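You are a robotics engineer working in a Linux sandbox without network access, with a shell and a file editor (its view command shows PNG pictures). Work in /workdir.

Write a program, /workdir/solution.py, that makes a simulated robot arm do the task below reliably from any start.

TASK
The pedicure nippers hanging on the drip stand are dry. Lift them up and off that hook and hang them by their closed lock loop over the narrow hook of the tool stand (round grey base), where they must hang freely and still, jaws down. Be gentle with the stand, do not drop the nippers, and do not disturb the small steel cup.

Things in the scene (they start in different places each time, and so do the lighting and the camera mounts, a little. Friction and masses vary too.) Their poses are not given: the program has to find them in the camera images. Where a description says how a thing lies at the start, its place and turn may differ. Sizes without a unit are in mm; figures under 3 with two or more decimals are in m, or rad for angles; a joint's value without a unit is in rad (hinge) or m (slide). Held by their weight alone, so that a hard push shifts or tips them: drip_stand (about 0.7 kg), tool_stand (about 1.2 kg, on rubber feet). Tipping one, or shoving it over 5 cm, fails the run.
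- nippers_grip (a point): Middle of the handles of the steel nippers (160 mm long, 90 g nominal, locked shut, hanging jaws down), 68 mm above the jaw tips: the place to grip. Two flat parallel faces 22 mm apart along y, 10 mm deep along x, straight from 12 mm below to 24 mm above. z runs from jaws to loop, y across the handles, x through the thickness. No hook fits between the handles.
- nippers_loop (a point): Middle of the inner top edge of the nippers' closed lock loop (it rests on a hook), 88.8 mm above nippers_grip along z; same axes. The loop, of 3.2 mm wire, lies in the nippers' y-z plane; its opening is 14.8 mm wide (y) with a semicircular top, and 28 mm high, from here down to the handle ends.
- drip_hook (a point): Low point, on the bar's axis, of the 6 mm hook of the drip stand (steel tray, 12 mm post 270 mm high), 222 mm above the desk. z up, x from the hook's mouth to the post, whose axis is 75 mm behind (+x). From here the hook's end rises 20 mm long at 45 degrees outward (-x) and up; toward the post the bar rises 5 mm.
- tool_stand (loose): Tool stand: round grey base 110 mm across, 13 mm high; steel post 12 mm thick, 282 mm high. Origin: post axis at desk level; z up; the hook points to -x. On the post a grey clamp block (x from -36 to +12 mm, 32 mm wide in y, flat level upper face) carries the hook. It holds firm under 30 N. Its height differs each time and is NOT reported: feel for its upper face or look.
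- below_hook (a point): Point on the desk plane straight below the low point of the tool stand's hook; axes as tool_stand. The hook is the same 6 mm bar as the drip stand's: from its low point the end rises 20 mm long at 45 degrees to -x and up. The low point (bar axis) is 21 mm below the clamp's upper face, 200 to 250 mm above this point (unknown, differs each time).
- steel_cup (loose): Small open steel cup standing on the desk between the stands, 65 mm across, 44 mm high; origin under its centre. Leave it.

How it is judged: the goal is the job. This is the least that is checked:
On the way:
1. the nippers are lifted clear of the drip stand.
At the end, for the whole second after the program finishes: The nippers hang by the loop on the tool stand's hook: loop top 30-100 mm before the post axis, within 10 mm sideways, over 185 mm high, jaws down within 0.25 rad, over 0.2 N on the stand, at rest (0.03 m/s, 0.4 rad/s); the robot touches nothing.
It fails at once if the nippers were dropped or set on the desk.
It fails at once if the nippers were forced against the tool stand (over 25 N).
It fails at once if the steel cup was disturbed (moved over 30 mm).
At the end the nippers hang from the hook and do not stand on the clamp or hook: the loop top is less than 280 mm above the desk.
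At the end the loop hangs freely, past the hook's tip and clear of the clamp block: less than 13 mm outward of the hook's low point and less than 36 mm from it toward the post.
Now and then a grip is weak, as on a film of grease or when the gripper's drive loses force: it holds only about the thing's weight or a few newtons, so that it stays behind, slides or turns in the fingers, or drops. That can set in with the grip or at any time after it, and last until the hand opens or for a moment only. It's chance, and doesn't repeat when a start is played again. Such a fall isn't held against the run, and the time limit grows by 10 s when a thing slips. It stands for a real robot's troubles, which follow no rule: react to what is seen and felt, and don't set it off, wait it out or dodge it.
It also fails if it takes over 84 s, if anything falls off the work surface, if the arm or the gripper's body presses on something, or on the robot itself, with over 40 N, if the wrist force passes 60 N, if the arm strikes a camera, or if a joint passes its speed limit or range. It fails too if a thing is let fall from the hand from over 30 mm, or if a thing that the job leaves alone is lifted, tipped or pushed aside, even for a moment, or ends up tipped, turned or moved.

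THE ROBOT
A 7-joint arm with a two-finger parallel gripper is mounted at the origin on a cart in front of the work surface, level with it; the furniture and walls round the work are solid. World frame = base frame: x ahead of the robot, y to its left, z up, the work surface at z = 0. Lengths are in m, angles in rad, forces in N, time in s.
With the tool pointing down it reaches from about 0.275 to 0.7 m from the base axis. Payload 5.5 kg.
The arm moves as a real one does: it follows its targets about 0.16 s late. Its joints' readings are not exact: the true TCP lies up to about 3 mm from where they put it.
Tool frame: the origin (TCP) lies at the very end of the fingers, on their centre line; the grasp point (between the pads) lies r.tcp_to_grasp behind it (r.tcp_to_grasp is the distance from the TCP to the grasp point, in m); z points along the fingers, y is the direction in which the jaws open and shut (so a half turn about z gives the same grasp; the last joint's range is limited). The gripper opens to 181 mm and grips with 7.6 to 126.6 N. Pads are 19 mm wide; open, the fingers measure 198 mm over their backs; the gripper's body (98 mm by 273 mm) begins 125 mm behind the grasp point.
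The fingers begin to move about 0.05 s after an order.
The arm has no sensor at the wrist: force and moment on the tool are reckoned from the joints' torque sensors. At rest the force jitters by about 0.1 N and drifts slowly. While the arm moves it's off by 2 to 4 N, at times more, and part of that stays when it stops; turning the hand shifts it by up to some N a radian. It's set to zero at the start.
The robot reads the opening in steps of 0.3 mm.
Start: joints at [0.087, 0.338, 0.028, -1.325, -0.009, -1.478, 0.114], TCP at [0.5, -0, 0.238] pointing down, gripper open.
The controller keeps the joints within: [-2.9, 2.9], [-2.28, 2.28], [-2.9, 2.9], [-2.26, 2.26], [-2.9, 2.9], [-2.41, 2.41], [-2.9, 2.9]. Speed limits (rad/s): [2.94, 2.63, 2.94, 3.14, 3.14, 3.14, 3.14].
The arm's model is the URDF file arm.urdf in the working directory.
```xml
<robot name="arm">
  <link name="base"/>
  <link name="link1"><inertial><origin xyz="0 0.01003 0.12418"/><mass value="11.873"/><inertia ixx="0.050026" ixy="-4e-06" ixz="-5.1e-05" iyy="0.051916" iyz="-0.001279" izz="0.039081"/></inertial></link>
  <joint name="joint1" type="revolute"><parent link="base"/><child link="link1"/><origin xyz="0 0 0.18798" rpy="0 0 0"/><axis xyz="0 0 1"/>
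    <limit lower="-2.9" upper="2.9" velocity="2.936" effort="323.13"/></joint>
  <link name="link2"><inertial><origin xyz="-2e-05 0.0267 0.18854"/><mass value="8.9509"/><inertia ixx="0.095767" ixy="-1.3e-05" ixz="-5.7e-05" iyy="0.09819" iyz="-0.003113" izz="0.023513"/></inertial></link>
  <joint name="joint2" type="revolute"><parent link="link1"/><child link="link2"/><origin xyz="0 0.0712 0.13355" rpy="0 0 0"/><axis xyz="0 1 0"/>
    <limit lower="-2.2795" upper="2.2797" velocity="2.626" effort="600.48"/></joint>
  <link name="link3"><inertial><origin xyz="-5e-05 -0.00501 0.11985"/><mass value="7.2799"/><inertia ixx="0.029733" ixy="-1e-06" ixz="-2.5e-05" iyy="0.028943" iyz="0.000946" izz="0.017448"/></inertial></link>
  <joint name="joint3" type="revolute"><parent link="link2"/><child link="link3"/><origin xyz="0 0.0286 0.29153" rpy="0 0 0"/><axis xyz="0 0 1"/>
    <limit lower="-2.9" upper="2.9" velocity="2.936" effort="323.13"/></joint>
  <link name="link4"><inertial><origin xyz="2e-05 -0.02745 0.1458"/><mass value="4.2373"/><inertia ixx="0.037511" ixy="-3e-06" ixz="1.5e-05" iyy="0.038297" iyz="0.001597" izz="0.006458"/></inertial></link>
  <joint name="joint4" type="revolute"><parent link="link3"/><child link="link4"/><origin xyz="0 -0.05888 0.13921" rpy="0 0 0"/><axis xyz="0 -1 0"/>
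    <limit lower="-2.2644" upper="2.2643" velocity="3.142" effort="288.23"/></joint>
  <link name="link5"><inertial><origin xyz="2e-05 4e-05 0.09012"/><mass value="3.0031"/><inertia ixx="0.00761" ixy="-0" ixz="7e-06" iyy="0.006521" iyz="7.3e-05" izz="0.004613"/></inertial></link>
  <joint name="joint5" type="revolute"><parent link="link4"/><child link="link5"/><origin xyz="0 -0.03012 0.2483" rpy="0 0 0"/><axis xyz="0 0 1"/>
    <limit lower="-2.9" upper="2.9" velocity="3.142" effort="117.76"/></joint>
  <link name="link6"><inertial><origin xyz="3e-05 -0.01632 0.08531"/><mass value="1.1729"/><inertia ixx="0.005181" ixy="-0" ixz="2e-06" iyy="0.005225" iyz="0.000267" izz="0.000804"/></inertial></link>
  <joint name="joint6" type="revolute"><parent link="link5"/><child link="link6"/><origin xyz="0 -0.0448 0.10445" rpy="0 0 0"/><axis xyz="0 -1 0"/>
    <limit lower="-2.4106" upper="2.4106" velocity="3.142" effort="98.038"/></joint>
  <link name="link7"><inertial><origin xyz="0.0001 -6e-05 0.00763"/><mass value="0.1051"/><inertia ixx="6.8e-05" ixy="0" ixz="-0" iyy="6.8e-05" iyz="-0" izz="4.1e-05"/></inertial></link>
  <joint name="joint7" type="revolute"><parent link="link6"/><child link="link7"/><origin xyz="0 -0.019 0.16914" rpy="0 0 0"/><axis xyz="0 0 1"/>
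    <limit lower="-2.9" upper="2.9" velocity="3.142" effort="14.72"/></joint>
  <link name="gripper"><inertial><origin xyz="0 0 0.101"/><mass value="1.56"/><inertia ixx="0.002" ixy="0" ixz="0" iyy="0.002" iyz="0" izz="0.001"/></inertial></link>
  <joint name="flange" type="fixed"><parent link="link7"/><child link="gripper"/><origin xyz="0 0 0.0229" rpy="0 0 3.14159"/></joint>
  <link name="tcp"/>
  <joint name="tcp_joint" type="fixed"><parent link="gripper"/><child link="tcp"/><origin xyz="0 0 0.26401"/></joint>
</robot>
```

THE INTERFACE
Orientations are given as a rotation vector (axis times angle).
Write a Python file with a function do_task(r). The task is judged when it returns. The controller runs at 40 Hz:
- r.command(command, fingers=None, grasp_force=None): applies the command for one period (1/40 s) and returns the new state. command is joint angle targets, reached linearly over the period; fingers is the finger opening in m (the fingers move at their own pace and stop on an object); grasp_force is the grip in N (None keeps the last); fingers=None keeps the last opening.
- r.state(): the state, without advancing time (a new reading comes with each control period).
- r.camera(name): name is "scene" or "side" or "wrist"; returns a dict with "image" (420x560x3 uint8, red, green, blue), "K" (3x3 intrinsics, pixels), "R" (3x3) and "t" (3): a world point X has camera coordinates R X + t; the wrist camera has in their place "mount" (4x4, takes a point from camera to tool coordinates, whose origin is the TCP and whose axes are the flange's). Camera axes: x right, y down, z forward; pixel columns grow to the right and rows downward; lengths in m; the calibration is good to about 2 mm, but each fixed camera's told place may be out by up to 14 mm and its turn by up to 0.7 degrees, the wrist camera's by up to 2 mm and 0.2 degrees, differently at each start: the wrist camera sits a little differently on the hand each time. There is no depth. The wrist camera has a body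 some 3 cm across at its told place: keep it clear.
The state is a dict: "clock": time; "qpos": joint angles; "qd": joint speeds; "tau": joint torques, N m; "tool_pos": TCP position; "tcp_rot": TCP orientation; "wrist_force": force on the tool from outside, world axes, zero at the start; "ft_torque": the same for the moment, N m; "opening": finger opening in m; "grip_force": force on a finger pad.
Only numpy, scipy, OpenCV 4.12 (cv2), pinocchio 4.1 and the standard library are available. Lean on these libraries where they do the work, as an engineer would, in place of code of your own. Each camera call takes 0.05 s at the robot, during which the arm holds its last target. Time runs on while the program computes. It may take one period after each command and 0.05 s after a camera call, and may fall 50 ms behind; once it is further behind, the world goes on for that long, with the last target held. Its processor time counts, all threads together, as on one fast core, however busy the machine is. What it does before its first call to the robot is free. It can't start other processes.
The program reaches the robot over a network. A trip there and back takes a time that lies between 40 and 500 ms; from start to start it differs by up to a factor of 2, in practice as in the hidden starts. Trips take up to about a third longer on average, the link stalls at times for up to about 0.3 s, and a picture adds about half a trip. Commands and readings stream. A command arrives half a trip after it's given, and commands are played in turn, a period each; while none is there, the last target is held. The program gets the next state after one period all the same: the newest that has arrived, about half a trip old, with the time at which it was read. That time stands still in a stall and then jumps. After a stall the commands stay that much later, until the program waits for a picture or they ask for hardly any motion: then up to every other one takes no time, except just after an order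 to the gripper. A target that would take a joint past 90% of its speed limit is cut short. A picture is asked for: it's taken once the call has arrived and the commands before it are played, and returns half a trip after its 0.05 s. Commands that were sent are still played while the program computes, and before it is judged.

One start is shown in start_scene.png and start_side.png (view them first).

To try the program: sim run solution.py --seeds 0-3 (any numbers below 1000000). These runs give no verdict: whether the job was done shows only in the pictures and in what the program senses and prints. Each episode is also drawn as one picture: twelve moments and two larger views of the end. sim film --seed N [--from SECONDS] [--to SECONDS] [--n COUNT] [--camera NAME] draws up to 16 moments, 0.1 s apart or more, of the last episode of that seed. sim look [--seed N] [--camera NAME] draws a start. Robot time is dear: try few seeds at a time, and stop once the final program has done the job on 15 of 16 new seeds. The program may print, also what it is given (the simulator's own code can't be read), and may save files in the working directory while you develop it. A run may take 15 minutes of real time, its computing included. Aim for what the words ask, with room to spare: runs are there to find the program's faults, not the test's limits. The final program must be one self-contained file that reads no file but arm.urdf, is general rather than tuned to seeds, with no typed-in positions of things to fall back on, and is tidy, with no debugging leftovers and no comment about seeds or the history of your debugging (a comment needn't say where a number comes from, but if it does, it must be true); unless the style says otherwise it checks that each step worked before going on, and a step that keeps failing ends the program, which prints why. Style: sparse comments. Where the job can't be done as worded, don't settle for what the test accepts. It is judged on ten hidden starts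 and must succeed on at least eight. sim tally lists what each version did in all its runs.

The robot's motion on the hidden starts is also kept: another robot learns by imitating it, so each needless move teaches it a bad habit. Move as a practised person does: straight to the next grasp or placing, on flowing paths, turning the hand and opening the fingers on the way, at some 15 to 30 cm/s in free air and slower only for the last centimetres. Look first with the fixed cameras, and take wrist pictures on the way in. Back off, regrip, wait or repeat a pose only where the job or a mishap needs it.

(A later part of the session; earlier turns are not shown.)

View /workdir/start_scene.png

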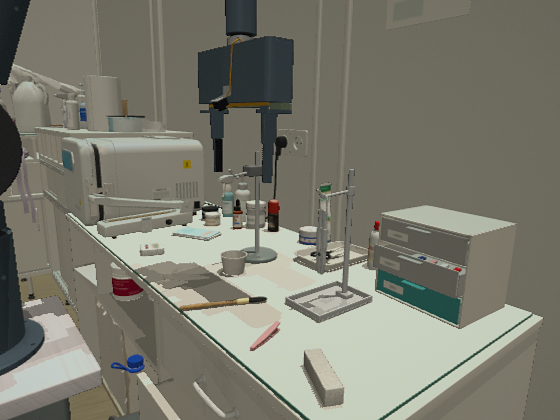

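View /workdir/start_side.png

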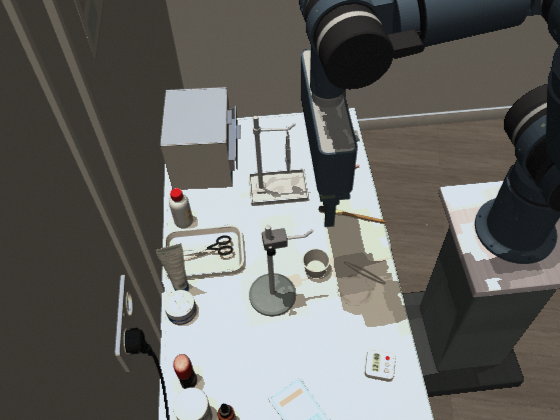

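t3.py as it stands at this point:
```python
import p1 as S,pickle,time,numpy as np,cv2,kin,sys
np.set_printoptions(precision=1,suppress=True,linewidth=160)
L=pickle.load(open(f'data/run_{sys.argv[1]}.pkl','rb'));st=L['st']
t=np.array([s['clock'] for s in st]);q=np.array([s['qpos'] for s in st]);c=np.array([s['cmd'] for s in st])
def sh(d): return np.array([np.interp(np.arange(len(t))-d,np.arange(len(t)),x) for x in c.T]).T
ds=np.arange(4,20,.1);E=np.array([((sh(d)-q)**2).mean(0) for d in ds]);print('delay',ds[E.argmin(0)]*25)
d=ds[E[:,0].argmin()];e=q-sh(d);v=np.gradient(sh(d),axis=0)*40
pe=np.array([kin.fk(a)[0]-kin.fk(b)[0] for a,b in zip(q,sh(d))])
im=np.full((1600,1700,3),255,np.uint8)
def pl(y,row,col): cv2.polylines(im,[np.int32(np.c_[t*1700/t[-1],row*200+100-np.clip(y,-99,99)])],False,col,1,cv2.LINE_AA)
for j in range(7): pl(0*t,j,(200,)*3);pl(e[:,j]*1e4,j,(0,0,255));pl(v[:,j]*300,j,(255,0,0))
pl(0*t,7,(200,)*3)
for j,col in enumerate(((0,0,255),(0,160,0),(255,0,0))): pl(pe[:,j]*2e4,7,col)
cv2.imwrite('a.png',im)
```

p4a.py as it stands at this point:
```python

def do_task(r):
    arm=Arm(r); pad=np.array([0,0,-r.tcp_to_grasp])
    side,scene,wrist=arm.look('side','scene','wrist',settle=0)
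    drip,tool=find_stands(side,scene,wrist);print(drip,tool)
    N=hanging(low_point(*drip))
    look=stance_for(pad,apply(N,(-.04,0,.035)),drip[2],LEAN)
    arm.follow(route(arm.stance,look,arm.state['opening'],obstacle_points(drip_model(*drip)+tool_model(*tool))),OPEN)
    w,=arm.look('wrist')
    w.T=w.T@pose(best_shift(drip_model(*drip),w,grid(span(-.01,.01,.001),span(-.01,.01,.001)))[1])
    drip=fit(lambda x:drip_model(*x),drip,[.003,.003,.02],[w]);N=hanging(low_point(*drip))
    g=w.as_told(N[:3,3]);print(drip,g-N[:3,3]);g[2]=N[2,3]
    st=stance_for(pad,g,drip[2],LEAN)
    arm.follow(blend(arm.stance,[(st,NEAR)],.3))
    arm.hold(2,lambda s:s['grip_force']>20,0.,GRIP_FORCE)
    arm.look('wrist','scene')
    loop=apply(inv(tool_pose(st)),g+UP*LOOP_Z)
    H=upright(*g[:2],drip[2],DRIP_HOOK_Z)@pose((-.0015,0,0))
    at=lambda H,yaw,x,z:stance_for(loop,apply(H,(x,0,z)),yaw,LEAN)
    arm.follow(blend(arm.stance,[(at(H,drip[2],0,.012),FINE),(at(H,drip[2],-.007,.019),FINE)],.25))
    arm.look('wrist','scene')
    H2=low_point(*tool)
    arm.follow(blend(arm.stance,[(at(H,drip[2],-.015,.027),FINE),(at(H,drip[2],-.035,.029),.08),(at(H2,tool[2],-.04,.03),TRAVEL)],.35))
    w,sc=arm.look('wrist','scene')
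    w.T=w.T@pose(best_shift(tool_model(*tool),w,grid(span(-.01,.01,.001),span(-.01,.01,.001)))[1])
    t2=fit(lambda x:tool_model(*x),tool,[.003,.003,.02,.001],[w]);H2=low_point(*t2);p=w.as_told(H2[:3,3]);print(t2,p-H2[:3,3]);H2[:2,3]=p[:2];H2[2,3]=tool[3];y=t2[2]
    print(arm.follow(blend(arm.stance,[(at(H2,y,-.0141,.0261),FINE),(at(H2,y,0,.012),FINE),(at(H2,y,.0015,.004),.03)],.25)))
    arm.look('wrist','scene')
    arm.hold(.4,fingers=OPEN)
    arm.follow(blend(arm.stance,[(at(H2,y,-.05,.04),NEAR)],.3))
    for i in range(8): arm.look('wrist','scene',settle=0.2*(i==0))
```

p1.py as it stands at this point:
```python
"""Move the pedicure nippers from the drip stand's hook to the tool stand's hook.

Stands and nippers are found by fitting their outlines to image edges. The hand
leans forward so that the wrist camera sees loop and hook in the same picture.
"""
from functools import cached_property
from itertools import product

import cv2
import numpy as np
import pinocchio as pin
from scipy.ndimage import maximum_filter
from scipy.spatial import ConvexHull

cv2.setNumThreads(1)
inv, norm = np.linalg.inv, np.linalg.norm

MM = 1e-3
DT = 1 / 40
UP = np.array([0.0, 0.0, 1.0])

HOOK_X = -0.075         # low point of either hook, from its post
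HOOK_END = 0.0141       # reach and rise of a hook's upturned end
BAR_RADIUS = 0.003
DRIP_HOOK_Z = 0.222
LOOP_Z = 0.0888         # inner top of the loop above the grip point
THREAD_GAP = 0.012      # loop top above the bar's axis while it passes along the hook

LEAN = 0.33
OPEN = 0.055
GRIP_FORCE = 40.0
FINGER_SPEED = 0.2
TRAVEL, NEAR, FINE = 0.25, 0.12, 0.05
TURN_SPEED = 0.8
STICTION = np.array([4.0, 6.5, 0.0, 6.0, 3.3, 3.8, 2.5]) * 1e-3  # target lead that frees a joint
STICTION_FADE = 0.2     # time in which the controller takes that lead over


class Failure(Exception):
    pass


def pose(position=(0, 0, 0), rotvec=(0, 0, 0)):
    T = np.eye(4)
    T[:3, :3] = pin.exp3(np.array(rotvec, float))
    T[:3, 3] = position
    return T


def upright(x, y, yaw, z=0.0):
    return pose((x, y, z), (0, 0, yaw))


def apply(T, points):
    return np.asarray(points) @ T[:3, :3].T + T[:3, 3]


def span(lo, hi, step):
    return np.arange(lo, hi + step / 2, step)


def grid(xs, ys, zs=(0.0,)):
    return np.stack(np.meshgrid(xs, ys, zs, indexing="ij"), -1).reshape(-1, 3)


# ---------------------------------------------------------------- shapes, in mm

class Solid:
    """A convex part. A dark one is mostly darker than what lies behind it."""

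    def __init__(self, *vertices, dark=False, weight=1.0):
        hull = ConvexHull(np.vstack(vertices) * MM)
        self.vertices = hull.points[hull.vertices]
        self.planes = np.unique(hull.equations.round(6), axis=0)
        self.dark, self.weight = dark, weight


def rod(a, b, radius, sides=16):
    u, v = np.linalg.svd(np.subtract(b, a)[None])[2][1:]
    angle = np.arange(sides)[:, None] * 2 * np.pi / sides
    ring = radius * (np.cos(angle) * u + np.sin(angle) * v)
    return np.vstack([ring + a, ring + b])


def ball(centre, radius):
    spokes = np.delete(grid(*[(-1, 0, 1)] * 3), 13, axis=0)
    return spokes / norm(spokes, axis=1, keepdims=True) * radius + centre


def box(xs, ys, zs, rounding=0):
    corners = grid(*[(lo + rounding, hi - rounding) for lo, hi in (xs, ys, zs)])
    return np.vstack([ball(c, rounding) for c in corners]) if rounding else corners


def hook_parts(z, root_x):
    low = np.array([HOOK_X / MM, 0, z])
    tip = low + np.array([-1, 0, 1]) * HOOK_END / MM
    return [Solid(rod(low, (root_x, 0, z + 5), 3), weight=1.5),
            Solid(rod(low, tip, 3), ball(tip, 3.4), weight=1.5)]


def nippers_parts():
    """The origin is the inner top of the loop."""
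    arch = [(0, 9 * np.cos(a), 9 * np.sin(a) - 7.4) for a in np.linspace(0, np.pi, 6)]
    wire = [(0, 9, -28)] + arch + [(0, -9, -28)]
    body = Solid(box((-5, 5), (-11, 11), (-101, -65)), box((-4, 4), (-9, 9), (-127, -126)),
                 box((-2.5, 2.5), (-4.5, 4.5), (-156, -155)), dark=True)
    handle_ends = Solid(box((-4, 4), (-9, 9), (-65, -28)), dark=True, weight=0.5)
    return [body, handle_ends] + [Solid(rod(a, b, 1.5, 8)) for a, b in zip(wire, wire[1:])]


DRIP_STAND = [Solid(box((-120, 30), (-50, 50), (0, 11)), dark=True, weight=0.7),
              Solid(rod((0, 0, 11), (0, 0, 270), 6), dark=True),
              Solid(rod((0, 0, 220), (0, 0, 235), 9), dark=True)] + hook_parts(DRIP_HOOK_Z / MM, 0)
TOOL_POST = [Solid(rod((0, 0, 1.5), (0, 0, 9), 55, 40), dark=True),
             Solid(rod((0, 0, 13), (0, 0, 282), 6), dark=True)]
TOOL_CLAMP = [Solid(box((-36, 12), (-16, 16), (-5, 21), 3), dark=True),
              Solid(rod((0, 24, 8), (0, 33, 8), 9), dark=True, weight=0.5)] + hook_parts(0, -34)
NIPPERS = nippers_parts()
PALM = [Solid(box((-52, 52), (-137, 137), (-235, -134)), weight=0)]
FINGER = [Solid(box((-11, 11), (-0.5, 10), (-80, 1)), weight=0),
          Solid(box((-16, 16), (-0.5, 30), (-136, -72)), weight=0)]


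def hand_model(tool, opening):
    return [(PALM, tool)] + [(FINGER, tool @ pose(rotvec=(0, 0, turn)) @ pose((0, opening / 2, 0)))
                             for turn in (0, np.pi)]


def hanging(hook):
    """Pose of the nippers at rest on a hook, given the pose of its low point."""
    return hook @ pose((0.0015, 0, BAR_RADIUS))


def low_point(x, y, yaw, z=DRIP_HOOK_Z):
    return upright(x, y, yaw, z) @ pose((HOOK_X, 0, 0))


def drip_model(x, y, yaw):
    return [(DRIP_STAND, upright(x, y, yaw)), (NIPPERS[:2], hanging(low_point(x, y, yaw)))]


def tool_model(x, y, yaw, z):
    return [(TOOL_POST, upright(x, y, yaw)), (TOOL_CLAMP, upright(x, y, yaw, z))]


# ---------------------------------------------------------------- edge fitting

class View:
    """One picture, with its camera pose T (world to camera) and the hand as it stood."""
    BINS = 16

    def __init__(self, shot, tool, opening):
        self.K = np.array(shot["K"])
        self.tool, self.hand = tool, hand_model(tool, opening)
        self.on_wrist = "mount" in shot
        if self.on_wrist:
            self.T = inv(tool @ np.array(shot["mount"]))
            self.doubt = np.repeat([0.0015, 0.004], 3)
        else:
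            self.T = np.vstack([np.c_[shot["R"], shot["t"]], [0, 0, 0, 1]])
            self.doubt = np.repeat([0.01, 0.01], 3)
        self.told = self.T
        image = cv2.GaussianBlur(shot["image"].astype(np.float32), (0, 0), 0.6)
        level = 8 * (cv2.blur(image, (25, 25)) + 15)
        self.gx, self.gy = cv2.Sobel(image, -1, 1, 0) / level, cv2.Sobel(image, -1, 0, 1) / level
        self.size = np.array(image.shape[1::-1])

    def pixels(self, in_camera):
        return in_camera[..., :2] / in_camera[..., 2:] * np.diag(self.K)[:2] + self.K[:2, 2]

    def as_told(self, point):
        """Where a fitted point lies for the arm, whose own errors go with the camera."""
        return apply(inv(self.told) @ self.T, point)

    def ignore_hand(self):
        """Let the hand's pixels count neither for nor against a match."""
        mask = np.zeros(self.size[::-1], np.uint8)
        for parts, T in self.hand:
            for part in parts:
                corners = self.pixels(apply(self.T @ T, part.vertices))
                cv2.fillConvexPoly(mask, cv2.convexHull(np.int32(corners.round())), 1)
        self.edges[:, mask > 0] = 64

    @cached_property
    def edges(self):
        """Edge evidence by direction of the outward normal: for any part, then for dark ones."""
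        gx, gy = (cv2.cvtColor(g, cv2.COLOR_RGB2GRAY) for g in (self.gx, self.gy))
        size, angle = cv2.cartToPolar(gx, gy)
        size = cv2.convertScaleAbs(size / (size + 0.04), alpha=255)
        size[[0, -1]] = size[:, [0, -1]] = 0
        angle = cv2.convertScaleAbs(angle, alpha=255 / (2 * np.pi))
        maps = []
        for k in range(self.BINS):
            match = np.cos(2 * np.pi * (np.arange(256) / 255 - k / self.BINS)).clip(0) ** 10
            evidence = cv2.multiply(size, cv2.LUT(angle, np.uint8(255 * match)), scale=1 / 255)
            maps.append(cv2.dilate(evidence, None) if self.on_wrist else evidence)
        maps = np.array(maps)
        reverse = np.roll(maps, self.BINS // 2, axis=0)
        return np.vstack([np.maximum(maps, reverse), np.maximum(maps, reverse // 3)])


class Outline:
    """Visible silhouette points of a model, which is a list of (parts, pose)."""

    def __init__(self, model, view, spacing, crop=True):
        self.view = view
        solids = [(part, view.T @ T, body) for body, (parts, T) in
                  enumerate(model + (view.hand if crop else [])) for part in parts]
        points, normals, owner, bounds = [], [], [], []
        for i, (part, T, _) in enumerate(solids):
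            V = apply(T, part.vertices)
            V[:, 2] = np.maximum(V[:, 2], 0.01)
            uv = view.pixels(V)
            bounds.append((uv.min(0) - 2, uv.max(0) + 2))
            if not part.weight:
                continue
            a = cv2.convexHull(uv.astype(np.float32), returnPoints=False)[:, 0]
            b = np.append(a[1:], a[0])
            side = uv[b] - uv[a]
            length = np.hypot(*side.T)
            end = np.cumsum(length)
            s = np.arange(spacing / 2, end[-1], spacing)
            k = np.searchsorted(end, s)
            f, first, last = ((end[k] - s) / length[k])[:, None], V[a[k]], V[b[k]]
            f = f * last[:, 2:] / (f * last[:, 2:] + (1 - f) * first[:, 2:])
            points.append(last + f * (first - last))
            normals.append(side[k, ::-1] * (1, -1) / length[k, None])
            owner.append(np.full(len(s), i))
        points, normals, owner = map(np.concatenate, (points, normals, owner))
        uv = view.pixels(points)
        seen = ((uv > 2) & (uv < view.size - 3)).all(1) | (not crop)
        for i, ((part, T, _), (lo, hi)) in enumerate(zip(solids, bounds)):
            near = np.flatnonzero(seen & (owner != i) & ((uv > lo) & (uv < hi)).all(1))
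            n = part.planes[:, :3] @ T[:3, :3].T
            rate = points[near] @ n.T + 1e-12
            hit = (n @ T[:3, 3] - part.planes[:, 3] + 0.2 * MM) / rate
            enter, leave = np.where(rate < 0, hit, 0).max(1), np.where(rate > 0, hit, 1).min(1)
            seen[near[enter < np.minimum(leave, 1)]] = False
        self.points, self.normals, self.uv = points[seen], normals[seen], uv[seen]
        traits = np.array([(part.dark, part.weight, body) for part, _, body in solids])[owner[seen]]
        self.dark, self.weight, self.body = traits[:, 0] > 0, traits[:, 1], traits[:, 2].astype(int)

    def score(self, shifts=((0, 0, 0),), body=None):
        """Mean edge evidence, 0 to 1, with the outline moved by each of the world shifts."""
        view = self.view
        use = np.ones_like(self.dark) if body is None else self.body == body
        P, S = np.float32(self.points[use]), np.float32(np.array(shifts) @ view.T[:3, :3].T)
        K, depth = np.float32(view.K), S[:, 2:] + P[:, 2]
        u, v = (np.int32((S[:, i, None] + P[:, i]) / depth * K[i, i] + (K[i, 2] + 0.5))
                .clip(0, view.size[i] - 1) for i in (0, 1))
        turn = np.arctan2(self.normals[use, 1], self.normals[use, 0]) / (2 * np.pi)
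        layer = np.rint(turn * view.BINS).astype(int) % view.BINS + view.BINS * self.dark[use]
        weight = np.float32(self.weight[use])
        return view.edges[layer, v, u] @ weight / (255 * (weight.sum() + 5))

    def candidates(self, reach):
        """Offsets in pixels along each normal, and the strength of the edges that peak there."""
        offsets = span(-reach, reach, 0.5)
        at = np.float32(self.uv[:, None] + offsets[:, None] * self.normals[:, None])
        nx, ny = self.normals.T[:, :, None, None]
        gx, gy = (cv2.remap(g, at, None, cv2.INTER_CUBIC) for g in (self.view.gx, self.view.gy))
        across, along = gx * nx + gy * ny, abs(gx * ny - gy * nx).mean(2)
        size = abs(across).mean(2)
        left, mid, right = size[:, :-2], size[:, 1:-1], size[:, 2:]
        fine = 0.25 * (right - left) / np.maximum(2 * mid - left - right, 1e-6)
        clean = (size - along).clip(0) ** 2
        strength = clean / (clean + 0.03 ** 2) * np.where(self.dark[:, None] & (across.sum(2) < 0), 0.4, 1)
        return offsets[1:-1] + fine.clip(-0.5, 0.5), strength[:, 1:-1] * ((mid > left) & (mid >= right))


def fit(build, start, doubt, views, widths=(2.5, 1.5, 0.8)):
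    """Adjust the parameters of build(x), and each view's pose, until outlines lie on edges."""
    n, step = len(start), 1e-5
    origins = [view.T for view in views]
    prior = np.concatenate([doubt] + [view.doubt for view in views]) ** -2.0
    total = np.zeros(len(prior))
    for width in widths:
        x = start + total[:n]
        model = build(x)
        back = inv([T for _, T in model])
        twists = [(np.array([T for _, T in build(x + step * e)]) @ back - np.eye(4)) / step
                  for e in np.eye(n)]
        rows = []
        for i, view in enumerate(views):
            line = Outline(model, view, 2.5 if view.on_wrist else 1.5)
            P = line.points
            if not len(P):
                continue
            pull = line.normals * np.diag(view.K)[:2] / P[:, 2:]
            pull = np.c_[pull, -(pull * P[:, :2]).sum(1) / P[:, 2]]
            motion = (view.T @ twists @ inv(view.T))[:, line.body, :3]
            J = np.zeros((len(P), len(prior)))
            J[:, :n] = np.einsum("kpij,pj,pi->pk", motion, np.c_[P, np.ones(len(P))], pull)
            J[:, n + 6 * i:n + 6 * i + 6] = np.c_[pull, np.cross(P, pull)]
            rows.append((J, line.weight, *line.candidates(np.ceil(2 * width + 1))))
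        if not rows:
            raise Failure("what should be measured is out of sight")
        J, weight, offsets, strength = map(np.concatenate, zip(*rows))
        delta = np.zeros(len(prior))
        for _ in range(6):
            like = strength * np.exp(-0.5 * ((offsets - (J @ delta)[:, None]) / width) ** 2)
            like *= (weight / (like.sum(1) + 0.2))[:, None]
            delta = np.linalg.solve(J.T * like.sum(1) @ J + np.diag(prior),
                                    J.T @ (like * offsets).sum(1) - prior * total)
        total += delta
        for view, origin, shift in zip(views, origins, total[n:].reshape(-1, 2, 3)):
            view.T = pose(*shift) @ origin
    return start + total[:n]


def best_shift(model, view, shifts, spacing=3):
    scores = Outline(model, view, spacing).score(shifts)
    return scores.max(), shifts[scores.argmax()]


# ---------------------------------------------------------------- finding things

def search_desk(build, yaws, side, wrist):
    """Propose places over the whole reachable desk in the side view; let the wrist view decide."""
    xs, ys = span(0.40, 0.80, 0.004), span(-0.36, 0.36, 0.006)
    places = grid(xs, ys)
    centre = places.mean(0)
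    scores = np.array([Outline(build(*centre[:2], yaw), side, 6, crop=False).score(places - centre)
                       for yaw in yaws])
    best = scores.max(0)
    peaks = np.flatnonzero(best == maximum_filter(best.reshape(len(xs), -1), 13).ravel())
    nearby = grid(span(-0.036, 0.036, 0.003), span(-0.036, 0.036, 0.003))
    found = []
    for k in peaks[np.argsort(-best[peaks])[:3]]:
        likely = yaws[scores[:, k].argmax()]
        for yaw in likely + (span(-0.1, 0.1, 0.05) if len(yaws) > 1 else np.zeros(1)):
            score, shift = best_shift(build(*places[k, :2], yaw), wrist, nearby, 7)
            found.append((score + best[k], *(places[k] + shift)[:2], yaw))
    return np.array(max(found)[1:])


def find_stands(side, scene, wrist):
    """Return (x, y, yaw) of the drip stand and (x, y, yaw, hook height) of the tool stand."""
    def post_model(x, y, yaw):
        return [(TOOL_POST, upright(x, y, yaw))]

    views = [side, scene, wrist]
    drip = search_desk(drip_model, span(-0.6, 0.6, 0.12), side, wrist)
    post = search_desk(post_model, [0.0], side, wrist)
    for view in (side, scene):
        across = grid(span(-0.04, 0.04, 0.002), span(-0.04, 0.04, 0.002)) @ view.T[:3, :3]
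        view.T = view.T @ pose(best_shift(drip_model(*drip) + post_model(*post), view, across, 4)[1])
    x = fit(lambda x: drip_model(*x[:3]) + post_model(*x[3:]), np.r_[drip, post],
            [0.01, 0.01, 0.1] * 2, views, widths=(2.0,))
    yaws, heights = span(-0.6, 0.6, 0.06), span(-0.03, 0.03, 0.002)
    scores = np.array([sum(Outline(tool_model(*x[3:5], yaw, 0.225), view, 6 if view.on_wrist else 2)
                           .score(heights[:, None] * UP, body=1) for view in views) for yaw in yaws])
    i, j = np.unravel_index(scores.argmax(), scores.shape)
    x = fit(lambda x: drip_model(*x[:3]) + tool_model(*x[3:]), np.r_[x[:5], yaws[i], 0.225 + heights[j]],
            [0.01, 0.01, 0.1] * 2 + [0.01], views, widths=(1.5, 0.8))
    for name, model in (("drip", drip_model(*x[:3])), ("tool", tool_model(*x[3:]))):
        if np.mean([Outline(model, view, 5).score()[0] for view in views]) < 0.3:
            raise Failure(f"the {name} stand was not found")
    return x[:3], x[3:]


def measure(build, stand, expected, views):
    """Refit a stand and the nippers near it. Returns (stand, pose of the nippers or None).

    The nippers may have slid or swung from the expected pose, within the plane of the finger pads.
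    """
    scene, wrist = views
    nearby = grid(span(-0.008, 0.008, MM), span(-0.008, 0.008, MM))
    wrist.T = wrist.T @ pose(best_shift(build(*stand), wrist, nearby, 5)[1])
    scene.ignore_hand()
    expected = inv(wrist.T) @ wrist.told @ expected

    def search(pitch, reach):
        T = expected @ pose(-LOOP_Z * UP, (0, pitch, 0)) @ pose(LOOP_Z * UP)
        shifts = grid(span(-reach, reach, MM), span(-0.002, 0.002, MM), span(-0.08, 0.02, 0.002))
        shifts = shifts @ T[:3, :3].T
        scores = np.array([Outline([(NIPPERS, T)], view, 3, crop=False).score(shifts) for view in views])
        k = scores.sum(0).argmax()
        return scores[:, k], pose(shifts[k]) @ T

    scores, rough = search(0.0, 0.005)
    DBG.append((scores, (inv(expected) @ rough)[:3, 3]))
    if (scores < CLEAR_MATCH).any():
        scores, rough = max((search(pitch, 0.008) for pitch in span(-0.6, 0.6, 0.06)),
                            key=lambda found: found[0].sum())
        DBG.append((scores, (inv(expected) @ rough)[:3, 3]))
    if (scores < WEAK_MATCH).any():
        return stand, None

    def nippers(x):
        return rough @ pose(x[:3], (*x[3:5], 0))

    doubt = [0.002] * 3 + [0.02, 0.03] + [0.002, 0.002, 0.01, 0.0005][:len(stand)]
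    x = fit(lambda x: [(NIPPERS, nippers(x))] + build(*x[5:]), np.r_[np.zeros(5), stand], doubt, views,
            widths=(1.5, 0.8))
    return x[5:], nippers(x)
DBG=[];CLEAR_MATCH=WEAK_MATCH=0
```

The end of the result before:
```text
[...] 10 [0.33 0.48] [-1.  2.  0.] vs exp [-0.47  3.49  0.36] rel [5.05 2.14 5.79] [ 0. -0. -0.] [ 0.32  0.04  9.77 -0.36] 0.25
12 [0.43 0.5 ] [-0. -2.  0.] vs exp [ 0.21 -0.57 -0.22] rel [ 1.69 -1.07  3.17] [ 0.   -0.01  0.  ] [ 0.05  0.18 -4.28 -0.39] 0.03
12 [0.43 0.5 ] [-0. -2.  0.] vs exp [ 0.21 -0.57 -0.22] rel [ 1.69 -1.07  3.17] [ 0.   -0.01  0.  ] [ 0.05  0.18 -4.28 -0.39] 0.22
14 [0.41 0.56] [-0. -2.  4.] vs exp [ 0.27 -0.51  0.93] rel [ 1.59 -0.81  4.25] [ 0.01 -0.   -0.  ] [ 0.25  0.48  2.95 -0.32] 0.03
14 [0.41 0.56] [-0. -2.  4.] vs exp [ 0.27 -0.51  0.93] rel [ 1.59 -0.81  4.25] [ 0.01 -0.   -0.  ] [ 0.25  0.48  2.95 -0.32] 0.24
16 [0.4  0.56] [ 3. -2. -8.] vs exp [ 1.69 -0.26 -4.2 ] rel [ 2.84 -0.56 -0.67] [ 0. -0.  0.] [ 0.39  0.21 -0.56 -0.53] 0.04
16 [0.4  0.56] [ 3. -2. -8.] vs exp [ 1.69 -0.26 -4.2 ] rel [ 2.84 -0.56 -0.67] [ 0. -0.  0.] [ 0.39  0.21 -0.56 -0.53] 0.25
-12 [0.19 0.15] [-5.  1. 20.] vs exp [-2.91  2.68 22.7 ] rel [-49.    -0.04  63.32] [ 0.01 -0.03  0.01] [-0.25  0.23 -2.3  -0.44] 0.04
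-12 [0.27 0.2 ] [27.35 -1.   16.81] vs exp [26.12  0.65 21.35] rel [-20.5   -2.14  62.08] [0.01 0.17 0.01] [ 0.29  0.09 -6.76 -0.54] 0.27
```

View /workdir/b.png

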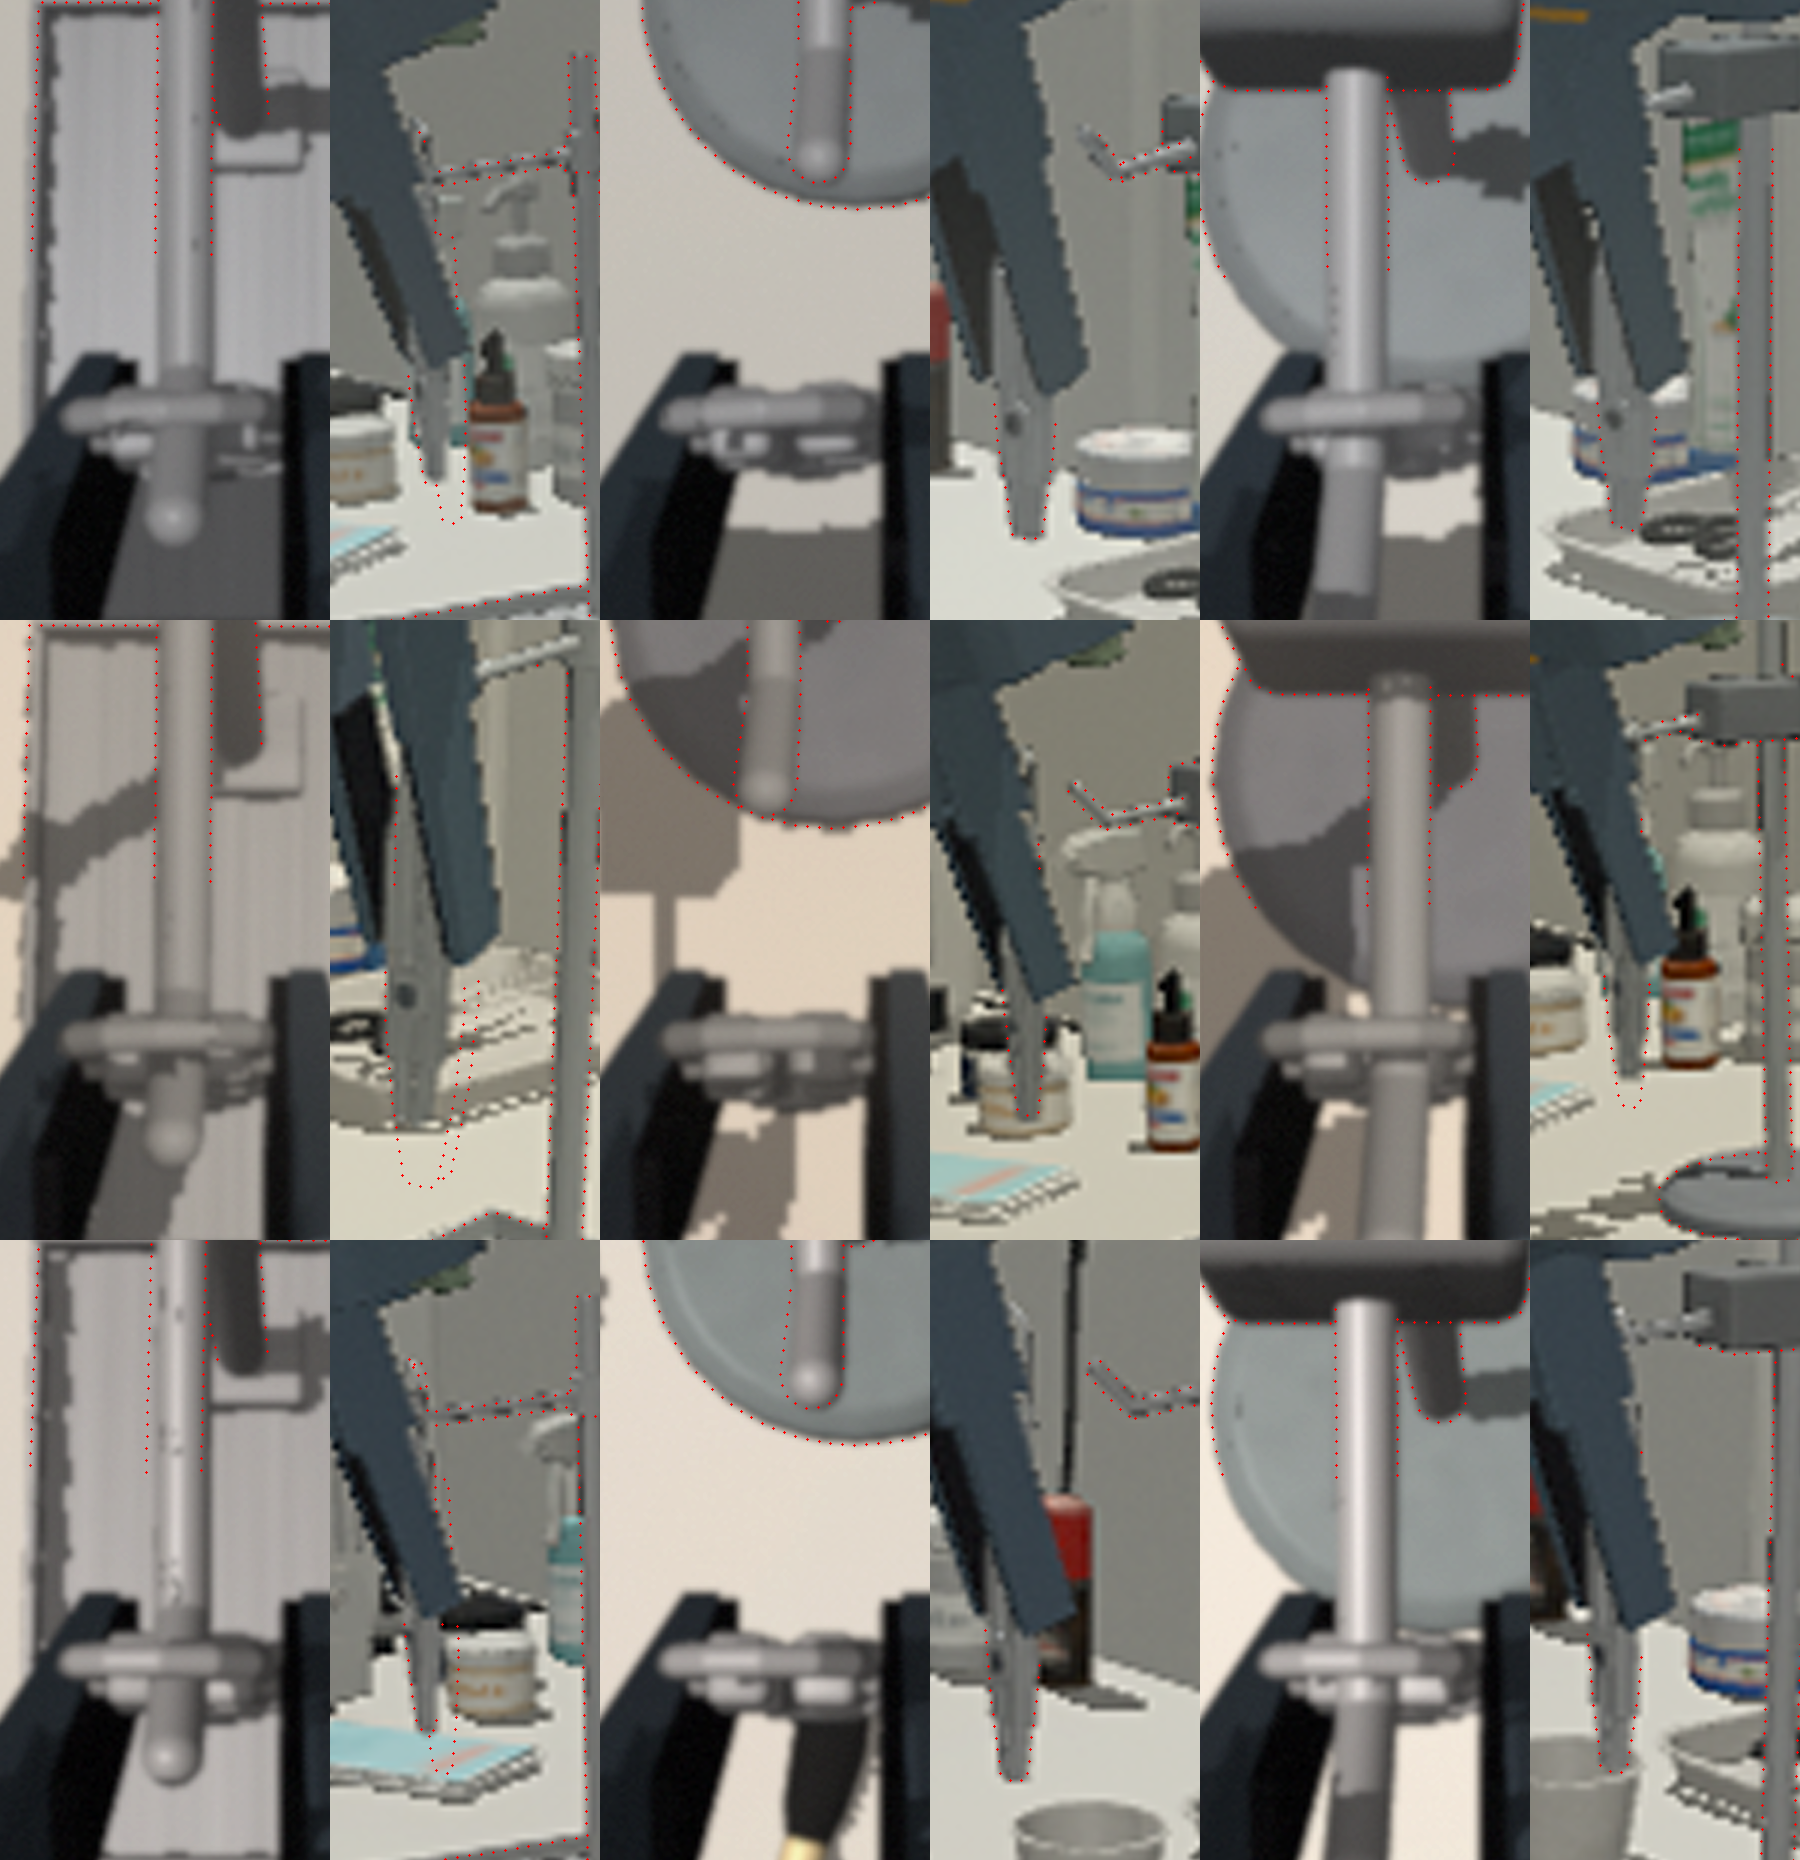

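```bash
cd /workdir; sed -i 's/box((-52, 52), (-137, 137)/box((-60, 24), (-137, 137)/' p1.py
python3 - <<'E'
s=open('p4a.py').read()
s=s.replace("w,sc=arm.look('wrist','scene')","_,sc,w=arm.look('side','scene','wrist')").replace("arm.look('wrist','scene'","arm.look('side','scene','wrist'").replace("w,=arm.look('wrist')","_,_,w=arm.look('side','scene','wrist')").replace("range(8)","range(2)")
open('p4a.py','w').write(s)
E
cat p1.py p3.py p4a.py dev.py > try1.py; sim run try1.py --seeds 3-7; python3 t3.py 65270
```

View /workdir/a.png

```text
seed 3: stopped at 4.73 s: the force at the wrist passed 60 N (4.73 s, 0.42 s of it while the program computed)
  peaks (forces smoothed over 0.04 s; joint_speed as a share of its limit): {'wrist_N': 60.37, 'joint_speed': 0.35}
  printed:
    [ 0.5465  0.1721 -0.0568] [ 0.6274 -0.1952  0.0702  0.2175]
    [ 0.5467  0.1721 -0.0547] [ 0.0004  0.0027 -0.0017]
seed 4: stopped at 5.21 s: the force at the wrist passed 60 N (5.21 s, 0.41 s of it while the program computed)
  peaks (forces smoothed over 0.04 s; joint_speed as a share of its limit): {'wrist_N': 60.04, 'joint_speed': 0.34}
  printed:
    [ 0.6016  0.1747 -0.1239] [ 0.5721 -0.1699 -0.0975  0.2503]
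    [ 0.604   0.1759 -0.1299] [-0.001  -0.001  -0.0038]
seed 5: stopped at 5.46 s: the force at the wrist passed 60 N (5.46 s, 0.38 s of it while the program computed)
  peaks (forces smoothed over 0.04 s; joint_speed as a share of its limit): {'wrist_N': 62.21, 'joint_speed': 0.29}
  printed:
    [ 0.5906  0.2184 -0.1301] [ 0.6022 -0.0587  0.1201  0.2431]
    [ 0.593   0.2186 -0.1298] [-0.0006  0.0008 -0.0042]
seed 6: stopped at 4.88 s: the force at the wrist passed 60 N (4.88 s, 0.47 s of it while the program computed)
  peaks (forces smoothed over 0.04 s; joint_speed as a share of its limit): {'wrist_N': 61.33, 'joint_speed': 0.29}
  printed:
    [ 0.6063  0.1612 -0.037 ] [ 0.6475 -0.1438 -0.0468  0.2136]
    [ 0.6089  0.1622 -0.0426] [-0.0025 -0.002  -0.0007]
seed 7: stopped at 4.75 s: the force at the wrist passed 60 N (4.75 s, 0.5 s of it while the program computed)
  peaks (forces smoothed over 0.04 s; joint_speed as a share of its limit): {'wrist_N': 60.55, 'joint_speed': 0.22}
  printed:
    [ 0.6144 -0.1328 -0.0819] [0.6429 0.2003 0.0781 0.2412]
    [ 0.6162 -0.1319 -0.0891] [-0.003   0.0018 -0.0016]
seed 3 drawn, picture: /workdir/pics/film_25_3.png
seed 4 drawn, picture: /workdir/pics/film_25_4.png
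seed 5 drawn, picture: /workdir/pics/film_25_5.png
seed 6 drawn, picture: /workdir/pics/film_25_6.png
seed 7 drawn, picture: /workdir/pics/film_25_7.png
5 run
Traceback (most recent call last):
  File "/workdir/t3.py", line 3, in <module>
    L=pickle.load(open(f'data/run_{sys.argv[1]}.pkl','rb'));st=L['st']
                  ~~~~^^^^^^^^^^^^^^^^^^^^^^^^^^^^^^^^^^^^
FileNotFoundError: [Errno 2] No such file or directory: 'data/run_65270.pkl'
```

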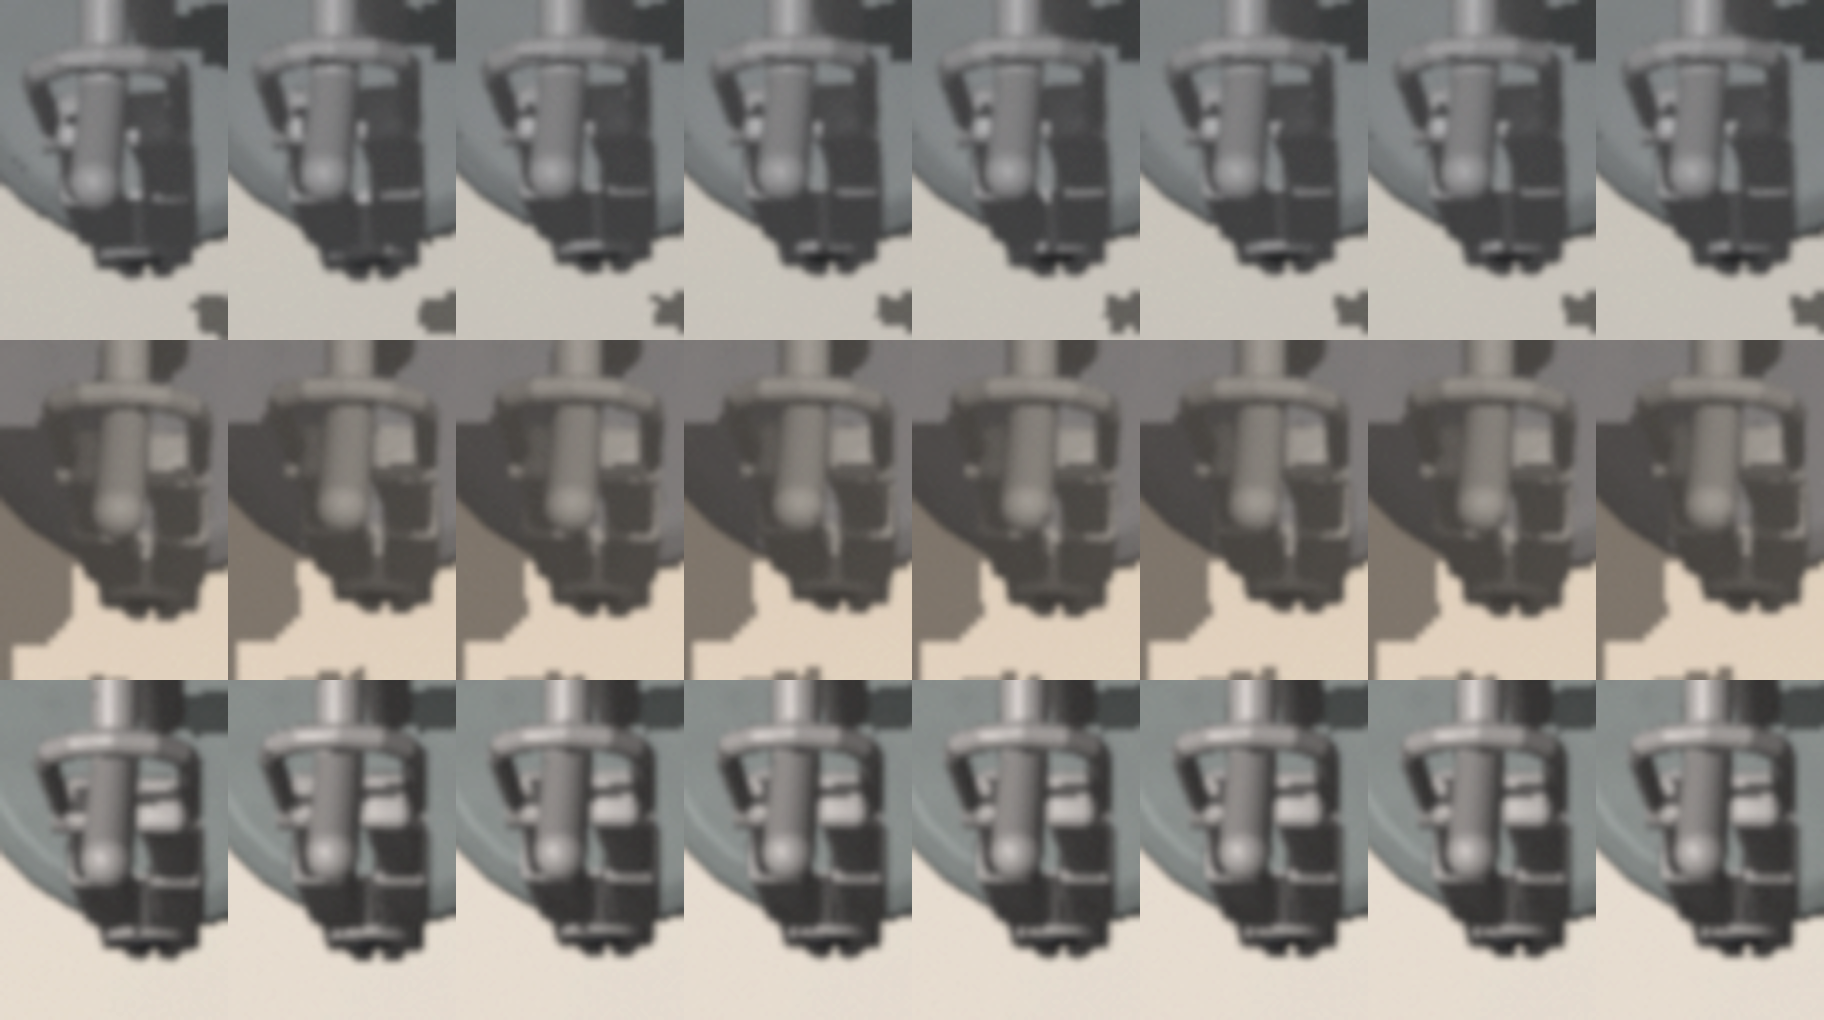

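```bash
cd /workdir; sed -i 's/N=hanging(low_point(\*drip))/N=hanging(low_point(*drip))@pose(-LOOP_Z*UP)/' p4a.py; grep -n "N=hanging" p4a.py; cat p1.py p3.py p4a.py dev.py > try1.py; sim run try1.py --seeds 7 | tee o.txt; grep -q "seed 7: ran" o.txt && python3 t3.py 65270 && sim run try1.py --seeds 3-6
```

View /workdir/a.png

```text
6:    N=hanging(low_point(*drip))@pose(-LOOP_Z*UP)
11:    drip=fit(lambda x:drip_model(*x),drip,[.003,.003,.02],[w]);N=hanging(low_point(*drip))@pose(-LOOP_Z*UP)
seed 7: ran (14.0 s, 0.42 s of it while the program computed)
  peaks (forces smoothed over 0.04 s; joint_speed as a share of its limit): {'wrist_N': 2.74, 'joint_speed': 0.34}
  printed:
    [ 0.6144 -0.1328 -0.0819] [0.6429 0.2003 0.0781 0.2412]
    [ 0.6175 -0.1314 -0.078 ] [-0.0046  0.0017 -0.0011]
    [0.6445 0.2022 0.1024 0.241 ] [-0.0023  0.003  -0.0022]
    True
    tag 65270 end 12.6667
seed 7 drawn, picture: /workdir/pics/film_26_7.png
1 run
delay [245.  260.  100.  307.5 257.5 315.  235. ]
seed 3: ran (14.0 s, 0.48 s of it while the program computed)
  peaks (forces smoothed over 0.04 s; joint_speed as a share of its limit): {'wrist_N': 2.17, 'joint_speed': 0.39}
  printed:
    [ 0.5465  0.1721 -0.0568] [ 0.6274 -0.1952  0.0702  0.2175]
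    [ 0.5485  0.1729 -0.0503] [-0.0021  0.0025 -0.002 ]
    [ 0.6282 -0.1944  0.0813  0.2179] [-0.0013  0.0022 -0.0029]
    True
    tag 72078 end 12.6833
seed 4: ran (14.5 s, 0.48 s of it while the program computed)
  peaks (forces smoothed over 0.04 s; joint_speed as a share of its limit): {'wrist_N': 2.05, 'joint_speed': 0.36}
  printed:
    [ 0.6016  0.1747 -0.1239] [ 0.5721 -0.1699 -0.0975  0.2503]
    [ 0.6045  0.1756 -0.1211] [-0.0025 -0.0002 -0.0035]
    [ 0.5731 -0.1692 -0.0965  0.2494] [-0.0009 -0.0002 -0.0032]
    True
    tag 75882 end 13.175
seed 5: ran (14.84 s, 0.53 s of it while the program computed)
  peaks (forces smoothed over 0.04 s; joint_speed as a share of its limit): {'wrist_N': 2.07, 'joint_speed': 0.41}
  printed:
    [ 0.5906  0.2184 -0.1301] [ 0.6022 -0.0587  0.1201  0.2431]
    [ 0.5932  0.2194 -0.1283] [-0.0021 -0.0001 -0.0031]
    [ 0.6035 -0.0579  0.1218  0.2423] [-0.0002 -0.0003 -0.0031]
    True
    tag 59587 end 13.5167
seed 6: ran (13.84 s, 0.42 s of it while the program computed)
  peaks (forces smoothed over 0.04 s; joint_speed as a share of its limit): {'wrist_N': 2.27, 'joint_speed': 0.33}
  printed:
    [ 0.6063  0.1612 -0.037 ] [ 0.6475 -0.1438 -0.0468  0.2136]
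    [ 0.6084  0.1627 -0.0342] [-0.0019 -0.0022 -0.0037]
    [ 0.6483 -0.1435 -0.0583  0.2129] [-0.0013 -0.0019 -0.0015]
    True
    tag 65328 end 12.5167
seed 3 drawn, picture: /workdir/pics/film_30_3.png
seed 4 drawn, picture: /workdir/pics/film_30_4.png
seed 5 drawn, picture: /workdir/pics/film_30_5.png
seed 6 drawn, picture: /workdir/pics/film_30_6.png
4 run
```

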